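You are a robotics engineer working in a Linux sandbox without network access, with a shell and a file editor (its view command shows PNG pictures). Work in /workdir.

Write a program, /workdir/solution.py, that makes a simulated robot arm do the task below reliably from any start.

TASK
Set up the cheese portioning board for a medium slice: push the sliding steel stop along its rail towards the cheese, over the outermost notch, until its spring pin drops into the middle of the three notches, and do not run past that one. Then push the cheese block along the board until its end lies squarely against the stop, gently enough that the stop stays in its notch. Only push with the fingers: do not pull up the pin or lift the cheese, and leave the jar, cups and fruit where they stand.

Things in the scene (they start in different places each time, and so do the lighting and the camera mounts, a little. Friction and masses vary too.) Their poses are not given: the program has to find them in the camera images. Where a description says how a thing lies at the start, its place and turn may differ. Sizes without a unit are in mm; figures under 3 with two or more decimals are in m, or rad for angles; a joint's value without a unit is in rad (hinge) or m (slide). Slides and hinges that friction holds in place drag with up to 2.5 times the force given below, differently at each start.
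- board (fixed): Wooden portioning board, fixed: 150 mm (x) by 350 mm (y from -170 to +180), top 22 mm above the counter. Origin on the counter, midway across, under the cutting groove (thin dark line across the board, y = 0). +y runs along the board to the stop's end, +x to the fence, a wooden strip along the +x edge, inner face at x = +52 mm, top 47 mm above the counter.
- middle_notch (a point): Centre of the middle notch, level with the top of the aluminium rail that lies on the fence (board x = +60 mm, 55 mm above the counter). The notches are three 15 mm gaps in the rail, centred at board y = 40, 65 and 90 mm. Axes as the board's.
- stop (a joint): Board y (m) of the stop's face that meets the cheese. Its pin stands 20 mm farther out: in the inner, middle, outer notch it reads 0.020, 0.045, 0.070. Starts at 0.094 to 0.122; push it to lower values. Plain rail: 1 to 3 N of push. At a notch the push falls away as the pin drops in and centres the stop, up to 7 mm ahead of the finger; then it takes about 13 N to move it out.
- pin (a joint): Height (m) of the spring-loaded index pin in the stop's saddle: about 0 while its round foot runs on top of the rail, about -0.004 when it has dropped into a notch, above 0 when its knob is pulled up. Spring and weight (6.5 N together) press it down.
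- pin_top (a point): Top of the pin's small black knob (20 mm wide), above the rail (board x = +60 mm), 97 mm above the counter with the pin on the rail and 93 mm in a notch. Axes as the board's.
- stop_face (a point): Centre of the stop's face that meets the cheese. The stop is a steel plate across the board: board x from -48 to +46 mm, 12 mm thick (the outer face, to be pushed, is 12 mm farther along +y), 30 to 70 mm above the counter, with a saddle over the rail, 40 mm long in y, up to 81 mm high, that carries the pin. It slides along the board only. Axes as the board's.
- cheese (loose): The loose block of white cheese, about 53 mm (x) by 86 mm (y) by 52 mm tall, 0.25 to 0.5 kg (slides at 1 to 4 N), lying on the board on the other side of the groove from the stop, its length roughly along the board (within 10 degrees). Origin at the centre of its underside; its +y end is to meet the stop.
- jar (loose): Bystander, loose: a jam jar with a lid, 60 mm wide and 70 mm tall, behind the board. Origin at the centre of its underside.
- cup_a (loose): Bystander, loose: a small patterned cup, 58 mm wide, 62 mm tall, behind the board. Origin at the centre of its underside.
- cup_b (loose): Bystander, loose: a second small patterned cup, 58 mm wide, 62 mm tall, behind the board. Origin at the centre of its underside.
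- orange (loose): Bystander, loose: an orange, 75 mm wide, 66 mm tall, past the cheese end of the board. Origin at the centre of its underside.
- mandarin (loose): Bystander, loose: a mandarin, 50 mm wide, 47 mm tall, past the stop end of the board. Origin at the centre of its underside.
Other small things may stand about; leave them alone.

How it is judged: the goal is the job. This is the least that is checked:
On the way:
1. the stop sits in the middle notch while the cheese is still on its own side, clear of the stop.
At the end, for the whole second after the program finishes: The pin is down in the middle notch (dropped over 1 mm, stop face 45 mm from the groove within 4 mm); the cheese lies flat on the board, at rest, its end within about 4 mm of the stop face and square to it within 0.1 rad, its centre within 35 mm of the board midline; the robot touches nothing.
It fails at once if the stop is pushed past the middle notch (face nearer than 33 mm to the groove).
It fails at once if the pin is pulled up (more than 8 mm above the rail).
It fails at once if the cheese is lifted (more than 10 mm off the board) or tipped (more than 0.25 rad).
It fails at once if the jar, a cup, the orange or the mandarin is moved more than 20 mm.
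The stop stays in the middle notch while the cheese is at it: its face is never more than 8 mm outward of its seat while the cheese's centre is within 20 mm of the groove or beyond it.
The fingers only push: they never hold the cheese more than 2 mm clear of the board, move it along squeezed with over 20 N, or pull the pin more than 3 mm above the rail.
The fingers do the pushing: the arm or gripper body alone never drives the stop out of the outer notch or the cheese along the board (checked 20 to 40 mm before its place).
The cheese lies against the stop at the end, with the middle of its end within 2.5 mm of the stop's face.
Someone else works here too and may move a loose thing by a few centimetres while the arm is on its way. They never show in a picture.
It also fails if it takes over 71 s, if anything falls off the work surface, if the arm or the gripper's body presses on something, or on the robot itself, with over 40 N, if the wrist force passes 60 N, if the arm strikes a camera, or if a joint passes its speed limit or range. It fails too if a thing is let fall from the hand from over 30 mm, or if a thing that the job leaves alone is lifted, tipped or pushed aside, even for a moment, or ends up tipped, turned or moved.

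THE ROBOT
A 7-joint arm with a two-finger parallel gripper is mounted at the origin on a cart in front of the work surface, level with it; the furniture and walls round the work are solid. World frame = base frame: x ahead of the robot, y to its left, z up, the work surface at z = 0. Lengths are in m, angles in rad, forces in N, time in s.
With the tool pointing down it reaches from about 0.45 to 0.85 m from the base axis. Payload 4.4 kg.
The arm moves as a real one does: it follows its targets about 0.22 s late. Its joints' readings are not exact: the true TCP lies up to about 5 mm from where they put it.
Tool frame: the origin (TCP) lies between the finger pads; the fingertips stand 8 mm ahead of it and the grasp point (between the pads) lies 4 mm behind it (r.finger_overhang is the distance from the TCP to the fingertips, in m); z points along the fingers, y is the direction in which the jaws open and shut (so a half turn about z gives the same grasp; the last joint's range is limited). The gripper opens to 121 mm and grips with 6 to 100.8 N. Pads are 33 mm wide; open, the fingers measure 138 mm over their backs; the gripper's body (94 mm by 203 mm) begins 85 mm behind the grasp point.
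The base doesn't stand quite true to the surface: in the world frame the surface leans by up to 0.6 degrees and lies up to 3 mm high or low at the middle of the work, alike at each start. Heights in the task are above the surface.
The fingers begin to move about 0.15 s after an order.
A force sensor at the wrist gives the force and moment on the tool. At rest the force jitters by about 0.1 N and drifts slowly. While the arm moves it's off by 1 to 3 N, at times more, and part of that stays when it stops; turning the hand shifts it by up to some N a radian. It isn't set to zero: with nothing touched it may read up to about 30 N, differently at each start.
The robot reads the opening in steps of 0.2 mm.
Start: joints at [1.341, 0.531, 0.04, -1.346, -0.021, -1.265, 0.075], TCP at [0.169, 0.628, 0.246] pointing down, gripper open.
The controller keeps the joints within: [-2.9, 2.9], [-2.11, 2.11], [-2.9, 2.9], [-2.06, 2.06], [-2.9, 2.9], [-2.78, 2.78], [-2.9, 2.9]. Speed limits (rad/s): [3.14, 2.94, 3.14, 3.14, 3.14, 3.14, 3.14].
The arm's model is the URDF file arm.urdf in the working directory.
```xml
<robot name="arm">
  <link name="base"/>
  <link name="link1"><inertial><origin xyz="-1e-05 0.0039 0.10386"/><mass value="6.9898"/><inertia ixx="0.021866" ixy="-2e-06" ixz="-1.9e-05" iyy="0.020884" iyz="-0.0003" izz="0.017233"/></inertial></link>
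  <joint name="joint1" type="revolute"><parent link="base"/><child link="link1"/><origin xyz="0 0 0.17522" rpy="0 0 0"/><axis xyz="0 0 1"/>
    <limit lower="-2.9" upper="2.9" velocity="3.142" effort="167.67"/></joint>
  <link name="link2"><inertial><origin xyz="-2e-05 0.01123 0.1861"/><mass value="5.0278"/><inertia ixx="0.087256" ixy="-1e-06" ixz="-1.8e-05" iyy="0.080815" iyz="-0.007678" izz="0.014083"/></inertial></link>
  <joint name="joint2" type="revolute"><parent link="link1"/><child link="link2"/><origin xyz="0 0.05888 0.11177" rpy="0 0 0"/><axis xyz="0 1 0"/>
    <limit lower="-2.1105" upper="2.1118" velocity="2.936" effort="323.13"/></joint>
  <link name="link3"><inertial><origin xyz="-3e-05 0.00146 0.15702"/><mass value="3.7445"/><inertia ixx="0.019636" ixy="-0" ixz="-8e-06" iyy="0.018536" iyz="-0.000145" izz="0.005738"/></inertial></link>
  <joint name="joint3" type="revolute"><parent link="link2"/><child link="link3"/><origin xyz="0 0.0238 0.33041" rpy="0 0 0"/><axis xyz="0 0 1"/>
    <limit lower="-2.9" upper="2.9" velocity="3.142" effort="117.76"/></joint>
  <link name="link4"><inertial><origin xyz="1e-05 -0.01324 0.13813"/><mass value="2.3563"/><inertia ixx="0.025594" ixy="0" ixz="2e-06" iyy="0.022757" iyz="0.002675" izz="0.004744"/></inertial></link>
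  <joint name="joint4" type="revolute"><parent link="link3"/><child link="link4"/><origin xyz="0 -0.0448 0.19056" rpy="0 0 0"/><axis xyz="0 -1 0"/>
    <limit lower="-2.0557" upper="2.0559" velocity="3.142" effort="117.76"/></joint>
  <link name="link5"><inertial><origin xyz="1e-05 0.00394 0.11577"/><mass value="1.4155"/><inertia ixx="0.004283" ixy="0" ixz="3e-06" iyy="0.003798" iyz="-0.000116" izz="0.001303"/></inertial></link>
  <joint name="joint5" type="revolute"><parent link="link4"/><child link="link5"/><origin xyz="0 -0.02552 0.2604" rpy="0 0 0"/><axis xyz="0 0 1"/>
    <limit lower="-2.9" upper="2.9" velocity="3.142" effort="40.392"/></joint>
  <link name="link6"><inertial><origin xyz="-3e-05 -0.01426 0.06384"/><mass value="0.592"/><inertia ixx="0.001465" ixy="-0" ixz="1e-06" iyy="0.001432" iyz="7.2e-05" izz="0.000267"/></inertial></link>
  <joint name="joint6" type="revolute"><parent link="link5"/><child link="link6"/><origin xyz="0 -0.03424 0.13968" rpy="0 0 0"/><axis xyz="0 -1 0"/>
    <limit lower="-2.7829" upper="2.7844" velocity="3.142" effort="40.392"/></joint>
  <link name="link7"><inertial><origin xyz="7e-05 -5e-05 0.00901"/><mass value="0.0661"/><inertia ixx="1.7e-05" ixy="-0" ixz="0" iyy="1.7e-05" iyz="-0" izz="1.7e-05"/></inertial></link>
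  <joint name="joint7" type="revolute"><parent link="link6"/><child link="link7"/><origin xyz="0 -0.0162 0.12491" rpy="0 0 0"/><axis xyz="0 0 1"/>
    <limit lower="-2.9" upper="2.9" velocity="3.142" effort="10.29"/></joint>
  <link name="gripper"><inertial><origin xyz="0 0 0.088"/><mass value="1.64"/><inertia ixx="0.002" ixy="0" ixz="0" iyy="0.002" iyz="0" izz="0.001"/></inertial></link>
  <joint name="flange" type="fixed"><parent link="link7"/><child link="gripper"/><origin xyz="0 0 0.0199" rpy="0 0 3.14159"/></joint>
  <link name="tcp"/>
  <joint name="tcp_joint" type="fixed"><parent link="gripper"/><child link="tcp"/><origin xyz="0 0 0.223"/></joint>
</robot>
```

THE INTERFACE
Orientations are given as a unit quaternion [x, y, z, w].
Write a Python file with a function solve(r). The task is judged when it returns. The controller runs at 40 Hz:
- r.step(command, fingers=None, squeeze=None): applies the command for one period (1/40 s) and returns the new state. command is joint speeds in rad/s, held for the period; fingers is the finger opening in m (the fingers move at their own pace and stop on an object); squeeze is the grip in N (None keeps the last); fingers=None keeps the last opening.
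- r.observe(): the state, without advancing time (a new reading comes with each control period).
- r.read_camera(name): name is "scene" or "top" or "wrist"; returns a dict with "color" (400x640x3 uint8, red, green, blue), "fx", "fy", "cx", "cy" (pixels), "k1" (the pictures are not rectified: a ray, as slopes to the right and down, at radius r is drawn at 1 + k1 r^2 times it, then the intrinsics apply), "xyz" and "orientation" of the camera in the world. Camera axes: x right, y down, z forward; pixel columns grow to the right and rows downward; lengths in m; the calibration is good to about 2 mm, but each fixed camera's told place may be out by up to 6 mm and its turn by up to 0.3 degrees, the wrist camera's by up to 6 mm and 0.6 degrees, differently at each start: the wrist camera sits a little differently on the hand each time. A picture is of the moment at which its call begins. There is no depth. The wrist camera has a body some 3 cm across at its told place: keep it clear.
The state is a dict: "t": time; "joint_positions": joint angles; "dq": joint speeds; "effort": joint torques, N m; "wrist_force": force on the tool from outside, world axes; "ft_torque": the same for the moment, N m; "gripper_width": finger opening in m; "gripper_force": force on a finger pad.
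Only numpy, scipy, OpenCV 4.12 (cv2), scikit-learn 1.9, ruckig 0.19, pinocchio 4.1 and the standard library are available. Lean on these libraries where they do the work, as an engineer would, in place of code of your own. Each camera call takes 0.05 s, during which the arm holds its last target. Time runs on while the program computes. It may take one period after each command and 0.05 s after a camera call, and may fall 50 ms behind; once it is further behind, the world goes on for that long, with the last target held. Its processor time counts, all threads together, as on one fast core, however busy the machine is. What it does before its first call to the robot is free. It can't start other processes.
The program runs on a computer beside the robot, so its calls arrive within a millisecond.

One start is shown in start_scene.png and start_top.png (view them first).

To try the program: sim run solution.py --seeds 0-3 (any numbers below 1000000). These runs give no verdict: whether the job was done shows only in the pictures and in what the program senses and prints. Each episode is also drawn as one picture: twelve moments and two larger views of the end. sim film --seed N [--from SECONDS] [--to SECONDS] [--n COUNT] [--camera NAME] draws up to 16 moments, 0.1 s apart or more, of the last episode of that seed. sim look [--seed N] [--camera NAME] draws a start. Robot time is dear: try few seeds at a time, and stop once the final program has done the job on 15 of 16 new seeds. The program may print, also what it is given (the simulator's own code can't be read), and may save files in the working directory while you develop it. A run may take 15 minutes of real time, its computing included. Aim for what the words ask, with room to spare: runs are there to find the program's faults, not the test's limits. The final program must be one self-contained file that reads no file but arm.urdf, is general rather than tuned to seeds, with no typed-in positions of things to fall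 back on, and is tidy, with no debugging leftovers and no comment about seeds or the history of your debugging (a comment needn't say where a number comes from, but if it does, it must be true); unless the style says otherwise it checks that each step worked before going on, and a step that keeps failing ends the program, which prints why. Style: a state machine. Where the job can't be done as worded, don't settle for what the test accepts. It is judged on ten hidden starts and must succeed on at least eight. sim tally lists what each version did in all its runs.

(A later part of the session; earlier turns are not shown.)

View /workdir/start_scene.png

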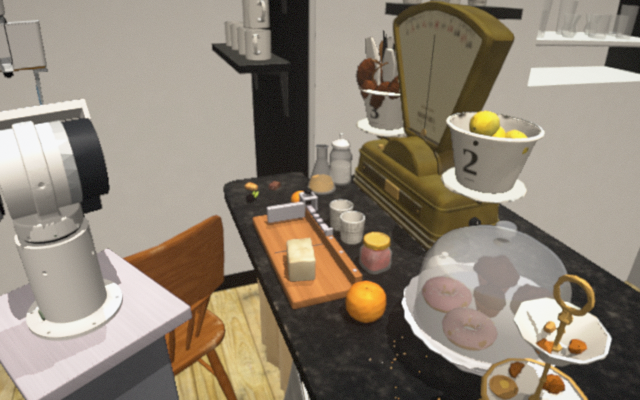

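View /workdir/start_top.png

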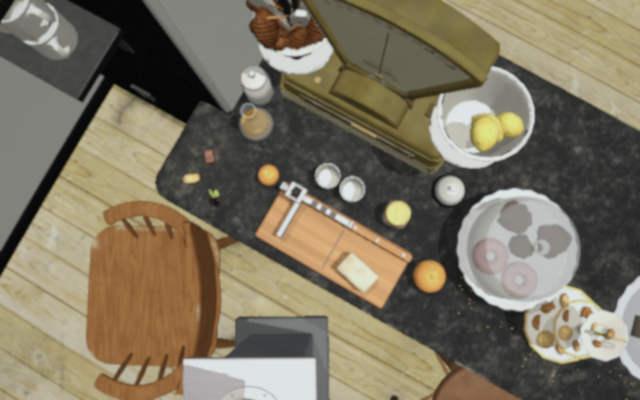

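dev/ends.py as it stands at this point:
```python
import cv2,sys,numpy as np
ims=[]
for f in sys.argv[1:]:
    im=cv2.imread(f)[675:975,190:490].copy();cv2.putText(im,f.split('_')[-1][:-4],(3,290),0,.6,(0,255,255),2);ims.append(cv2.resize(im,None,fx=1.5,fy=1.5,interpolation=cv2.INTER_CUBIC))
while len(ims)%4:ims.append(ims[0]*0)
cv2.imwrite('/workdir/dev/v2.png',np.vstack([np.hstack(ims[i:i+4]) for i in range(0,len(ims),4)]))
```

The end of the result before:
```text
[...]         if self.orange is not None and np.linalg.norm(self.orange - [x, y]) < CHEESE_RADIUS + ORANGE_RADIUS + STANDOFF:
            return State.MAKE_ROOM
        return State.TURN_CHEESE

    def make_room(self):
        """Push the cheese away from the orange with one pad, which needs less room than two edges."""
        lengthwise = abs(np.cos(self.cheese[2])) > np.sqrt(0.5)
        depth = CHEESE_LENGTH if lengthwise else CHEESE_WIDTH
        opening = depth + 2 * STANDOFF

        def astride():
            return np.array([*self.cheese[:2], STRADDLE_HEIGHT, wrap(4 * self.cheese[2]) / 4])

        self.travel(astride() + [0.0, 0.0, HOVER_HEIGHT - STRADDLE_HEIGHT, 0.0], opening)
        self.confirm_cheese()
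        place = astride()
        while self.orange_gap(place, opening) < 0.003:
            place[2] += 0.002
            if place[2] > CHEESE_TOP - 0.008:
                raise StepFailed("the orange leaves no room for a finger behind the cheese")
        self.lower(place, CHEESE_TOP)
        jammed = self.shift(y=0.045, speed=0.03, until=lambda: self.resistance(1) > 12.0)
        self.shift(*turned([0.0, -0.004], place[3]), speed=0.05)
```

```bash
cd /workdir; sim run solution.py --seeds 1000-1005 | tee dev/t1.txt; python dev/ends.py $(grep -o '/workdir/pics/film.*png' dev/t1.txt)
```

View /workdir/dev/v2.png

```text
seed 1000: ran (34.23 s, 1.1 s of it while the program computed)
  peaks (forces smoothed over 0.04 s; joint_speed as a share of its limit): {'wrist_N': 26.07, 'joint_speed': 0.7}
  printed:
      0.7 s  board found; cheese at (-6.8, -101.2) mm, turned 5.0 deg (mottling match 0.97)
      2.9 s  stop at 96.7 mm
     14.9 s  stop at 45.4 mm
     17.9 s  cheese at (-8.6, -101.5) mm, turned 4.8 deg
     32.9 s  stop at 44.6 mm; cheese at (-10.5, 1.8) mm, turned -0.1 deg; gap -0.1 mm
     32.9 s  Done: the stop is in the middle notch and the cheese lies against it
seed 1001: ran (43.58 s, 1.38 s of it while the program computed)
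  peaks (forces smoothed over 0.04 s; joint_speed as a share of its limit): {'wrist_N': 20.54, 'joint_speed': 0.7}
  printed:
      0.7 s  board found; cheese at (-18.7, -99.0) mm, turned 87.1 deg (mottling match 0.99)
      2.9 s  stop at 96.4 mm
     14.8 s  stop at 45.1 mm
     17.8 s  cheese at (-18.3, -99.3) mm, turned 86.7 deg
     27.8 s  cheese at (-11.5, -87.7) mm, turned 2.3 deg
     42.3 s  stop at 45.1 mm; cheese at (-11.7, 1.8) mm, turned 0.3 deg; gap 0.3 mm
     42.3 s  Done: the stop is in the middle notch and the cheese lies against it
seed 1002: ran (35.87 s, 1.07 s of it while the program computed)
  peaks (forces smoothed over 0.04 s; joint_speed as a share of its limit): {'wrist_N': 21.98, 'joint_speed': 0.67}
  printed:
      0.7 s  board found; cheese at (2.1, -111.7) mm, turned -4.0 deg (mottling match 0.96)
      2.9 s  stop at 118.5 mm
     16.1 s  stop at 45.0 mm
     19.1 s  cheese at (1.0, -112.0) mm, turned -4.7 deg
     34.6 s  stop at 45.3 mm; cheese at (3.1, 2.6) mm, turned 0.2 deg; gap -0.2 mm
     34.6 s  Done: the stop is in the middle notch and the cheese lies against it
seed 1003: ran (47.03 s, 1.3 s of it while the program computed)
  peaks (forces smoothed over 0.04 s; joint_speed as a share of its limit): {'wrist_N': 20.22, 'joint_speed': 0.7}
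  printed:
      0.7 s  board found; cheese at (-11.4, -83.4) mm, turned -174.7 deg (mottling match 0.94)
      2.9 s  stop at 115.6 mm
     15.9 s  stop at 45.4 mm
     18.8 s  cheese at (-12.3, -84.1) mm, turned -175.7 deg
     31.4 s  cheese at (-11.7, -86.7) mm, turned -1.5 deg
     45.7 s  stop at 45.3 mm; cheese at (-10.7, 1.8) mm, turned 0.1 deg; gap 0.5 mm
     45.7 s  Done: the stop is in the middle notch and the cheese lies against it
seed 1004: ran (42.78 s, 1.18 s of it while the program computed)
  peaks (forces smoothed over 0.04 s; joint_speed as a share of its limit): {'wrist_N': 25.42, 'joint_speed': 0.7}
  printed:
      0.7 s  board found; cheese at (-6.8, -75.1) mm, turned 14.4 deg (mottling match 0.95)
      2.9 s  stop at 112.1 mm
     15.7 s  stop at 45.3 mm
     18.6 s  cheese at (-7.0, -75.5) mm, turned 13.7 deg
     27.5 s  cheese at (-11.4, -78.5) mm, turned 2.3 deg
     41.5 s  stop at 44.8 mm; cheese at (-12.7, 1.4) mm, turned 0.2 deg; gap 0.4 mm
     41.5 s  Done: the stop is in the middle notch and the cheese lies against it
seed 1005: ran (46.99 s, 1.07 s of it while the program computed)
  peaks (forces smoothed over 0.04 s; joint_speed as a share of its limit): {'wrist_N': 23.06, 'joint_speed': 0.69}
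  printed:
      0.7 s  board found; cheese at (-25.9, -100.6) mm, turned -172.5 deg (mottling match 0.94)
      2.8 s  stop at 117.6 mm
     16.0 s  stop at 45.3 mm
     19.0 s  cheese at (-26.7, -100.0) mm, turned -172.2 deg
     31.5 s  cheese at (-11.0, -85.3) mm, turned -1.6 deg
     45.7 s  stop at 44.9 mm; cheese at (-9.4, 1.5) mm, turned -0.2 deg; gap 0.4 mm
     45.7 s  Done: the stop is in the middle notch and the cheese lies against it
seed 1000 drawn, picture: /workdir/pics/film_20_1000.png
seed 1001 drawn, picture: /workdir/pics/film_20_1001.png
seed 1002 drawn, picture: /workdir/pics/film_20_1002.png
seed 1003 drawn, picture: /workdir/pics/film_20_1003.png
seed 1004 drawn, picture: /workdir/pics/film_20_1004.png
seed 1005 drawn, picture: /workdir/pics/film_20_1005.png
6 run
```

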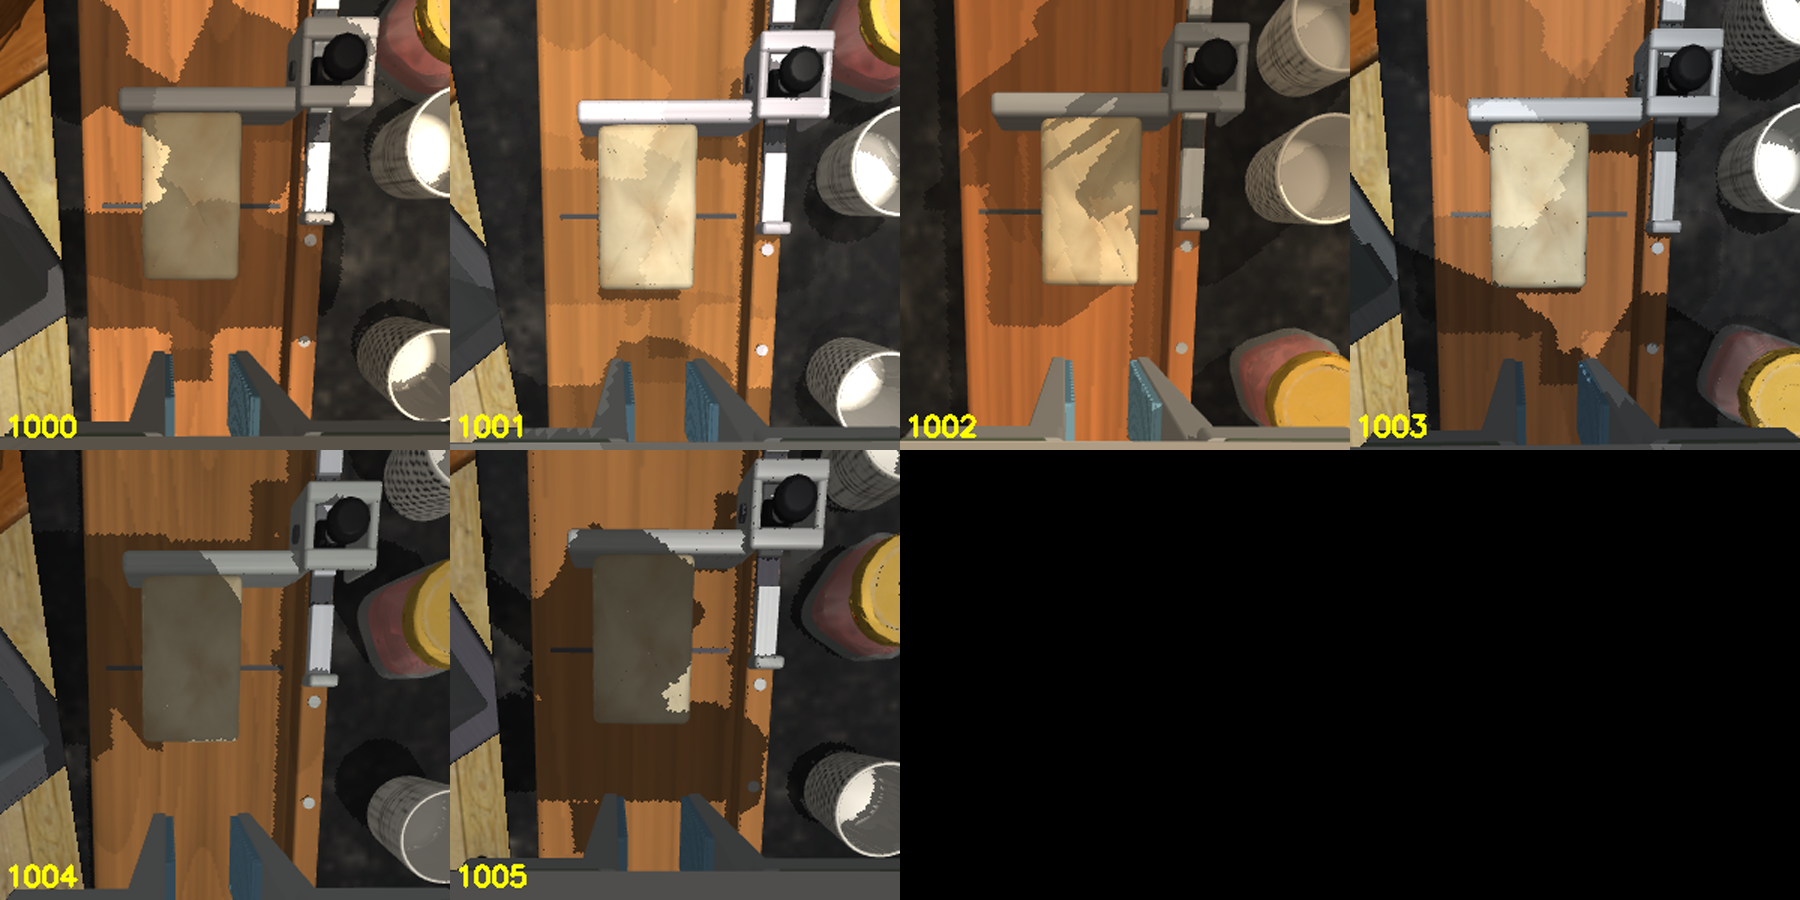

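```bash
cd /workdir; sim run solution.py --seeds 1006-1010 | tee dev/t2.txt | grep -v drawn; python dev/ends.py $(grep -o '/workdir/pics/film.*png' dev/t2.txt)
```

View /workdir/dev/v2.png

```text
seed 1006: ran (34.37 s, 1.79 s of it while the program computed)
  peaks (forces smoothed over 0.04 s; joint_speed as a share of its limit): {'wrist_N': 25.62, 'joint_speed': 0.69}
  printed:
      1.3 s  board found; cheese at (-7.9, -82.0) mm, turned -0.6 deg (mottling match 0.98)
      3.5 s  stop at 100.1 mm
     15.8 s  stop at 45.2 mm
     18.7 s  cheese at (-7.9, -82.7) mm, turned 0.2 deg
     33.1 s  stop at 45.2 mm; cheese at (-7.8, 1.9) mm, turned -0.1 deg; gap 0.3 mm
     33.1 s  Done: the stop is in the middle notch and the cheese lies against it
seed 1007: ran (45.22 s, 2.67 s of it while the program computed)
  peaks (forces smoothed over 0.04 s; joint_speed as a share of its limit): {'wrist_N': 24.17, 'joint_speed': 0.69}
  printed:
      1.8 s  board found; cheese at (-5.8, -88.1) mm, turned -23.0 deg (mottling match 0.99)
      4.0 s  stop at 112.1 mm
     17.1 s  stop at 45.1 mm
     20.0 s  cheese at (-5.8, -88.5) mm, turned -23.3 deg
     29.3 s  cheese at (-10.3, -87.3) mm, turned -1.9 deg
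     43.9 s  stop at 44.8 mm; cheese at (-8.4, 1.8) mm, turned -0.2 deg; gap 0.0 mm
     43.9 s  Done: the stop is in the middle notch and the cheese lies against it
seed 1008: ran (44.63 s, 2.23 s of it while the program computed)
  peaks (forces smoothed over 0.04 s; joint_speed as a share of its limit): {'wrist_N': 20.61, 'joint_speed': 0.68}
  printed:
      1.9 s  board found; cheese at (-7.0, -84.7) mm, turned -14.2 deg (mottling match 0.96)
      4.0 s  stop at 122.0 mm
     17.2 s  stop at 45.4 mm
     20.2 s  cheese at (-7.8, -85.4) mm, turned -14.9 deg
     29.1 s  cheese at (-10.0, -85.1) mm, turned -1.8 deg
     43.3 s  stop at 45.4 mm; cheese at (-8.7, 1.7) mm, turned -0.0 deg; gap 0.7 mm
     43.3 s  Done: the stop is in the middle notch and the cheese lies against it
seed 1009: ran (36.93 s, 2.68 s of it while the program computed)
  peaks (forces smoothed over 0.04 s; joint_speed as a share of its limit): {'wrist_N': 23.22, 'joint_speed': 0.68}
  printed:
      2.1 s  board found; cheese at (4.4, -101.2) mm, turned -7.5 deg (mottling match 0.97)
      4.3 s  stop at 117.6 mm
     17.4 s  stop at 45.0 mm
     20.3 s  cheese at (4.0, -101.3) mm, turned -8.0 deg
     35.6 s  stop at 45.0 mm; cheese at (8.3, 2.2) mm, turned 0.3 deg; gap -0.3 mm
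     35.6 s  Done: the stop is in the middle notch and the cheese lies against it
seed 1010: ran (44.82 s, 1.37 s of it while the program computed)
  peaks (forces smoothed over 0.04 s; joint_speed as a share of its limit): {'wrist_N': 26.51, 'joint_speed': 0.68}
  printed:
      1.0 s  board found; cheese at (-23.5, -103.3) mm, turned 20.7 deg (mottling match 0.99)
      3.1 s  stop at 118.3 mm
     16.4 s  stop at 45.2 mm
     19.4 s  cheese at (-24.2, -104.6) mm, turned 20.9 deg
     28.7 s  cheese at (-11.9, -103.0) mm, turned 2.4 deg
     43.5 s  stop at 44.6 mm; cheese at (-12.2, 1.7) mm, turned 0.1 deg; gap -0.0 mm
     43.5 s  Done: the stop is in the middle notch and the cheese lies against it
5 run
```

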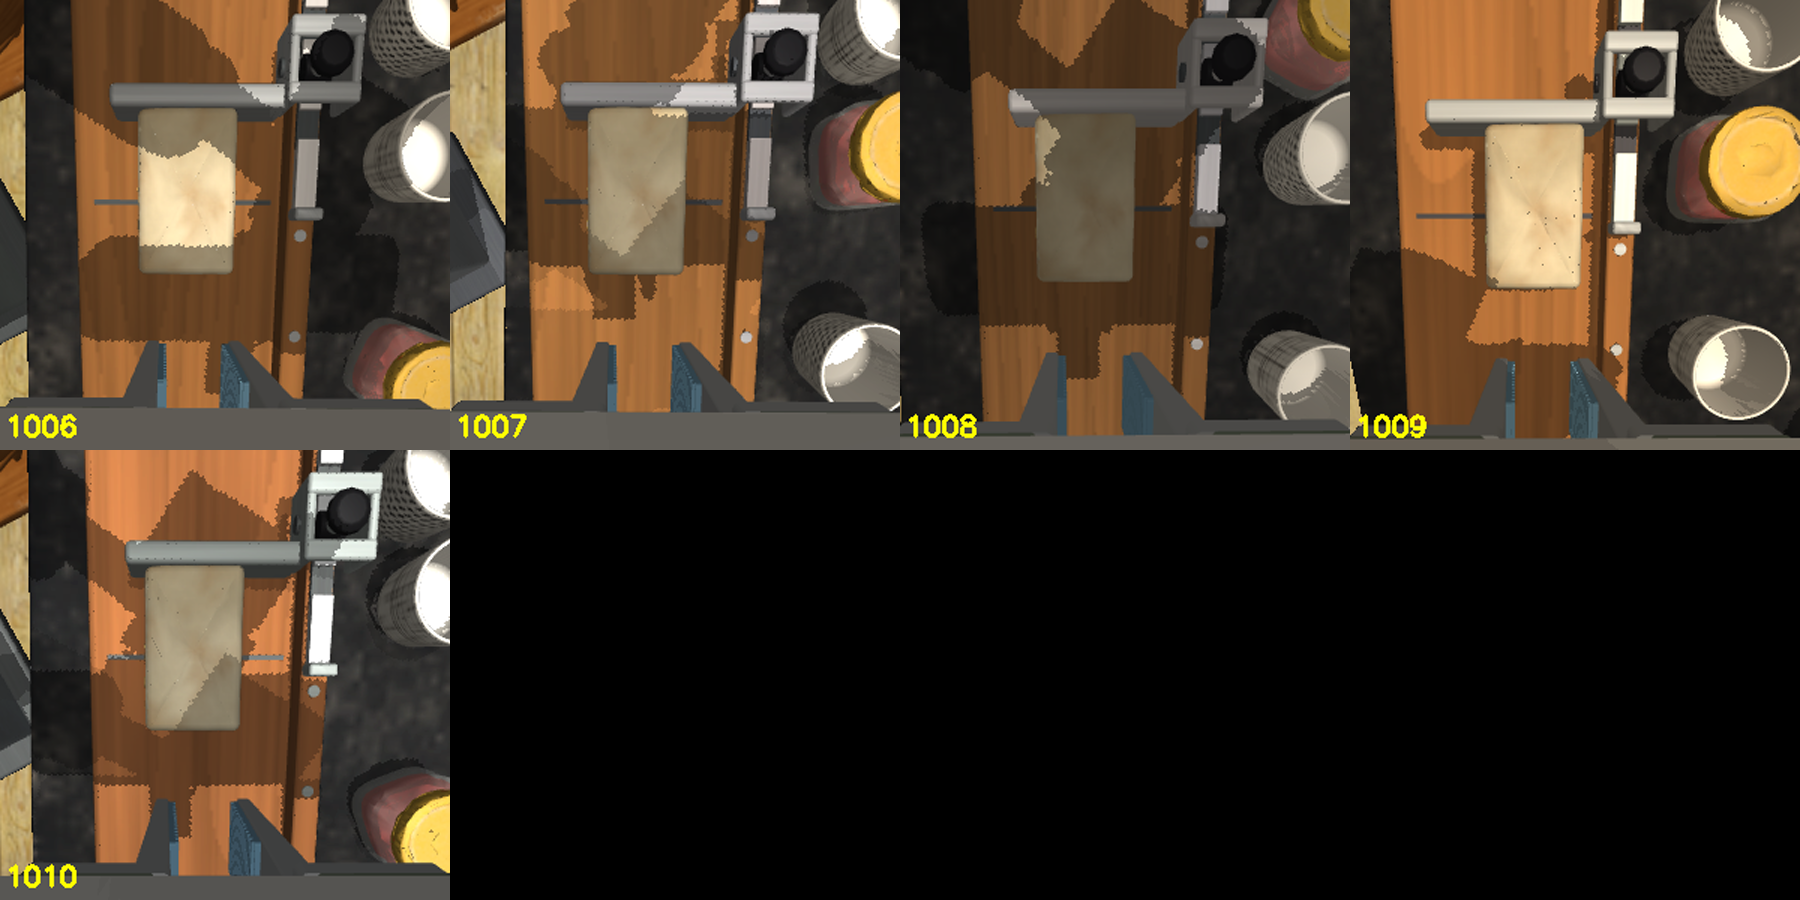

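```bash
cd /workdir; sim run solution.py --seeds 1011-1015 | tee dev/t3.txt | grep -v drawn; python dev/ends.py $(grep -o '/workdir/pics/film.*png' dev/t3.txt)
python - <<'E'
import cv2,re,numpy as np
fs=re.findall(r'/workdir/pics/film\S*png',''.join(open('/workdir/dev/t%d.txt'%i).read() for i in(1,2,3)));ims=[]
for f in fs:
    im=cv2.imread(f);a=im[80:190,90:210];b=im[450+80:450+190,990:1110]
    t=cv2.resize(np.hstack([a,b]),None,fx=2,fy=2,interpolation=cv2.INTER_CUBIC);t=(255*(t/255)**.7).astype('u1');cv2.putText(t,f[-8:-4],(3,210),0,.6,(0,255,255),2);ims.append(t)
cv2.imwrite('/workdir/dev/v.png',np.vstack([np.hstack(ims[i:i+4]) for i in range(0,16,4)]))
E
```

View /workdir/dev/v2.png

View /workdir/dev/v.png

```text
seed 1011: ran (46.86 s, 1.38 s of it while the program computed)
  peaks (forces smoothed over 0.04 s; joint_speed as a share of its limit): {'wrist_N': 22.36, 'joint_speed': 0.7}
  printed:
      0.8 s  board found; cheese at (-7.6, -81.4) mm, turned 163.7 deg (mottling match 0.99)
      2.9 s  stop at 122.6 mm
     16.2 s  stop at 45.3 mm
     19.2 s  cheese at (-8.1, -81.3) mm, turned 163.5 deg
     31.4 s  cheese at (-10.9, -83.4) mm, turned 2.1 deg
     45.6 s  stop at 45.0 mm; cheese at (-10.6, 1.9) mm, turned 0.2 deg; gap 0.1 mm
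     45.6 s  Done: the stop is in the middle notch and the cheese lies against it
seed 1012: ran (34.2 s, 1.0 s of it while the program computed)
  peaks (forces smoothed over 0.04 s; joint_speed as a share of its limit): {'wrist_N': 24.14, 'joint_speed': 0.68}
  printed:
      0.7 s  board found; cheese at (-7.5, -100.4) mm, turned -3.2 deg (mottling match 0.95)
      2.8 s  stop at 97.4 mm
     15.1 s  stop at 44.7 mm
     18.1 s  cheese at (-8.1, -99.9) mm, turned -4.1 deg
     32.9 s  stop at 44.7 mm; cheese at (-6.2, 1.2) mm, turned 0.2 deg; gap 0.4 mm
     32.9 s  Done: the stop is in the middle notch and the cheese lies against it
seed 1013: ran (46.73 s, 1.03 s of it while the program computed)
  peaks (forces smoothed over 0.04 s; joint_speed as a share of its limit): {'wrist_N': 25.75, 'joint_speed': 0.69}
  printed:
      0.5 s  board found; cheese at (-21.1, -100.2) mm, turned -167.1 deg (mottling match 1.00)
      2.7 s  stop at 114.5 mm
     15.9 s  stop at 44.8 mm
     18.9 s  cheese at (-21.1, -100.5) mm, turned -167.6 deg
     31.2 s  cheese at (-11.5, -85.6) mm, turned -2.0 deg
     45.4 s  stop at 44.2 mm; cheese at (-10.5, 1.3) mm, turned -0.0 deg; gap -0.1 mm
     45.4 s  Done: the stop is in the middle notch and the cheese lies against it
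seed 1014: ran (34.42 s, 0.92 s of it while the program computed)
  peaks (forces smoothed over 0.04 s; joint_speed as a share of its limit): {'wrist_N': 26.15, 'joint_speed': 0.69}
  printed:
      0.7 s  board found; cheese at (-2.9, -93.7) mm, turned 2.4 deg (mottling match 0.98)
      2.9 s  stop at 108.5 mm
     15.5 s  stop at 45.3 mm
     18.6 s  cheese at (-4.3, -94.3) mm, turned 1.1 deg
     33.1 s  stop at 45.1 mm; cheese at (-7.0, 2.4) mm, turned -0.1 deg; gap -0.3 mm
     33.1 s  Done: the stop is in the middle notch and the cheese lies against it
seed 1015: ran (44.28 s, 1.13 s of it while the program computed)
  peaks (forces smoothed over 0.04 s; joint_speed as a share of its limit): {'wrist_N': 22.01, 'joint_speed': 0.7}
  printed:
      0.6 s  board found; cheese at (-12.4, -93.4) mm, turned -25.4 deg (mottling match 0.95)
      2.8 s  stop at 119.3 mm
     16.0 s  stop at 45.3 mm
     19.0 s  cheese at (-13.8, -93.5) mm, turned -25.1 deg
     28.4 s  cheese at (-10.9, -93.1) mm, turned -2.0 deg
     43.0 s  stop at 44.9 mm; cheese at (-8.7, 1.6) mm, turned 0.2 deg; gap 0.3 mm
     43.0 s  Done: the stop is in the middle notch and the cheese lies against it
5 run
```

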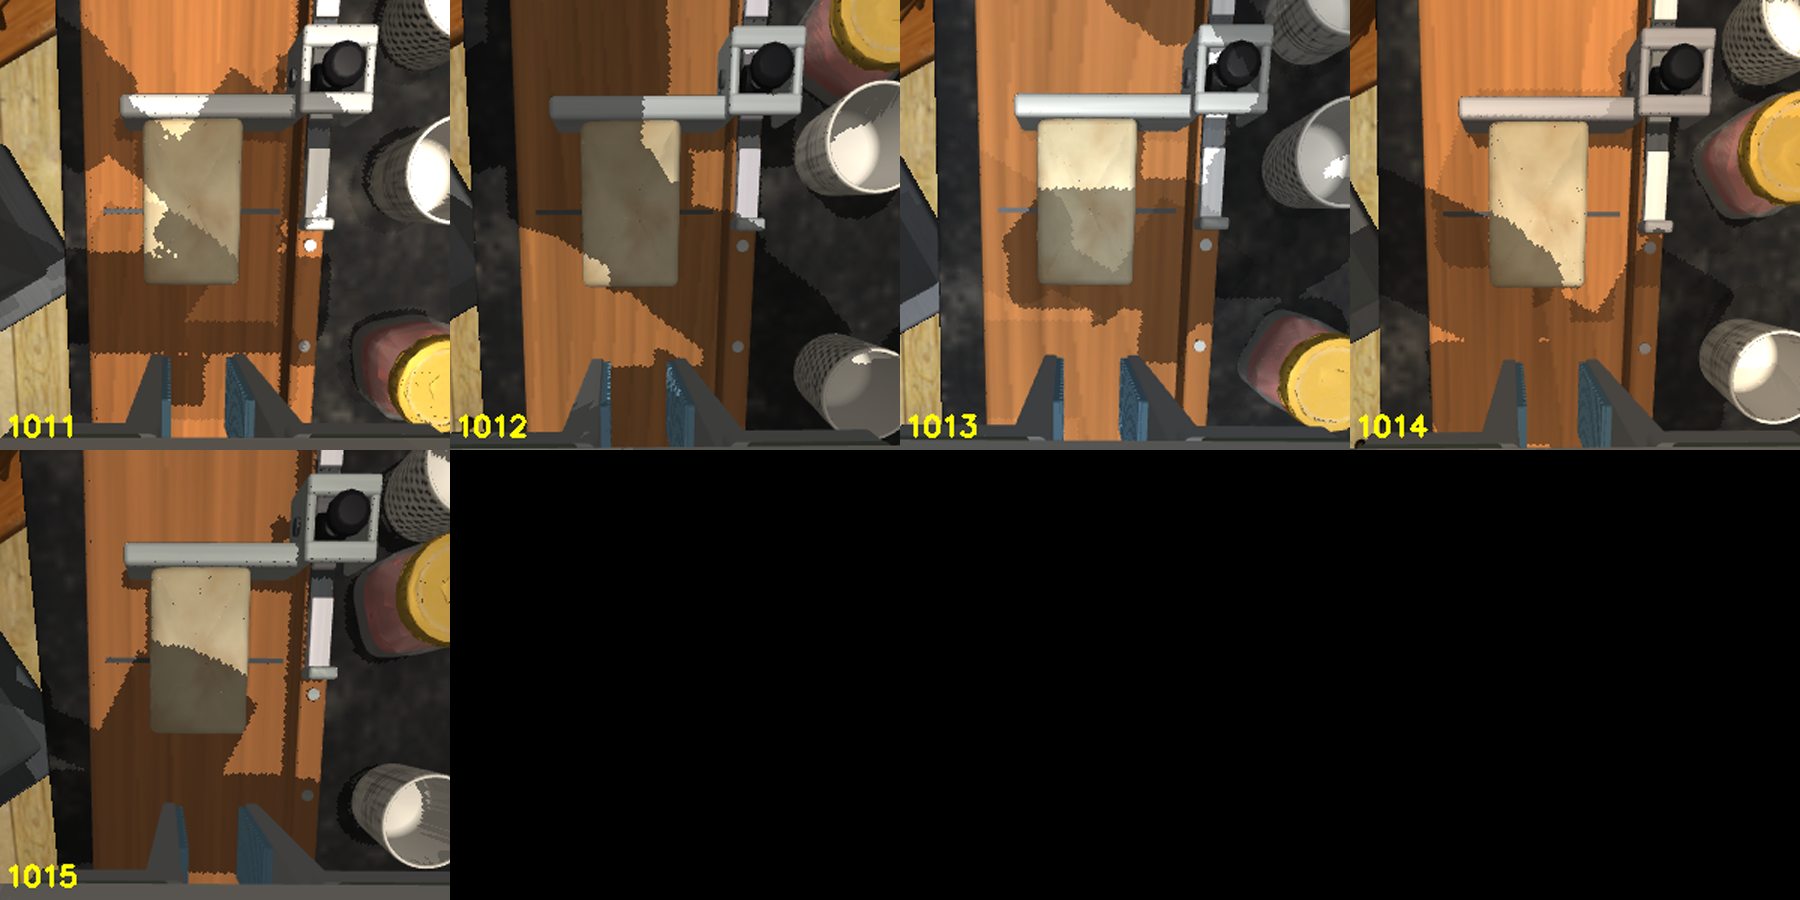

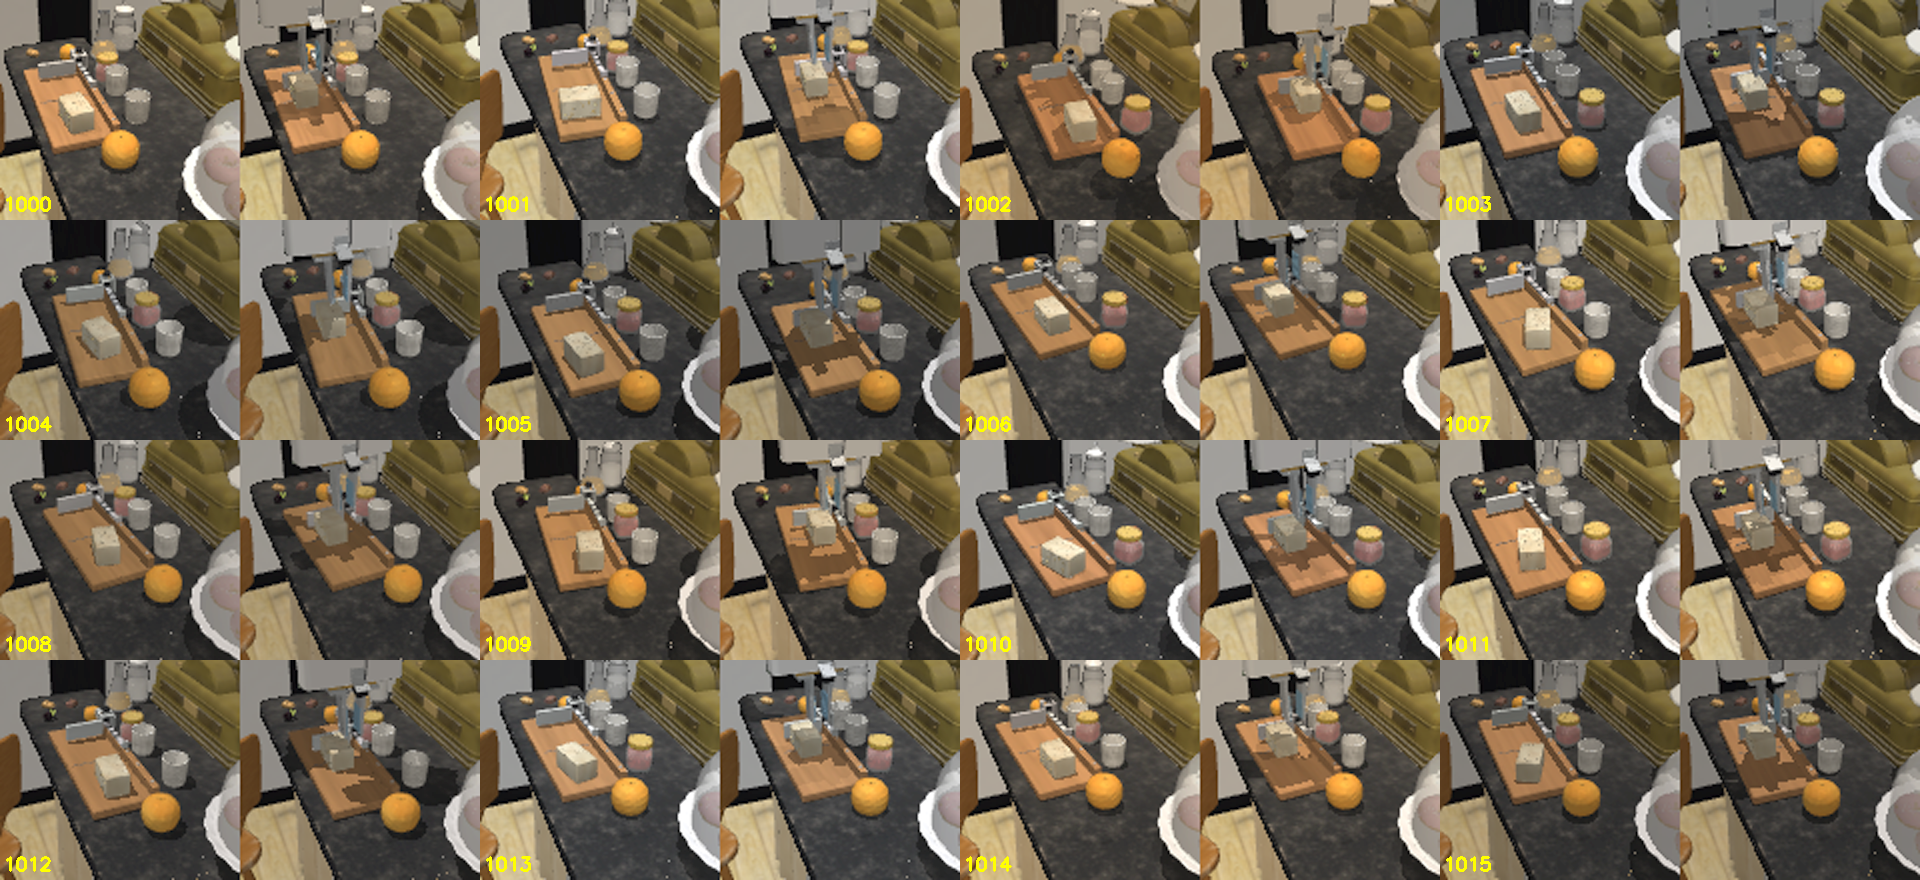

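```bash
cd /workdir; sim tally | tail -40; grep -n -i -E "seed [0-9]|debug|pickle|open\(|dev/" solution.py; wc -l solution.py; rm -rf __pycache__
```

```text
version 1, dev/probe0.py: 4 runs, on seeds 0-3; peak wrist force 0 N, highest fall 0 mm, largest shift of a thing to be left alone 0 mm
version 2, dev/probe1.py: 1 runs, on seeds 2; peak wrist force 2 N, highest fall 0 mm, largest shift of a thing to be left alone 0 mm
version 3, dev/rec.py: 1 runs, on seeds 0; peak wrist force 21 N, highest fall 0 mm, largest shift of a thing to be left alone 0 mm
version 4, dev/rec.py: 2 runs, on seeds 23-24; peak wrist force 30 N, highest fall 0 mm, largest shift of a thing to be left alone 0 mm
version 5, dev/rec.py: 3 runs, on seeds 16,46,56; peak wrist force 27 N, highest fall 0 mm, largest shift of a thing to be left alone 0 mm
version 6, dev/fault.py: 2 runs, on seeds 35,56; peak wrist force 27 N, highest fall 0 mm, largest shift of a thing to be left alone 0 mm
version 7, dev/fault.py: 1 runs, on seeds 56; peak wrist force 27 N, highest fall 0 mm, largest shift of a thing to be left alone 0 mm
version 8, solution.py as it stands: 16 runs, on seeds 1000-1015; peak wrist force 26 N, highest fall 0 mm, largest shift of a thing to be left alone 0 mm
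878 solution.py
```

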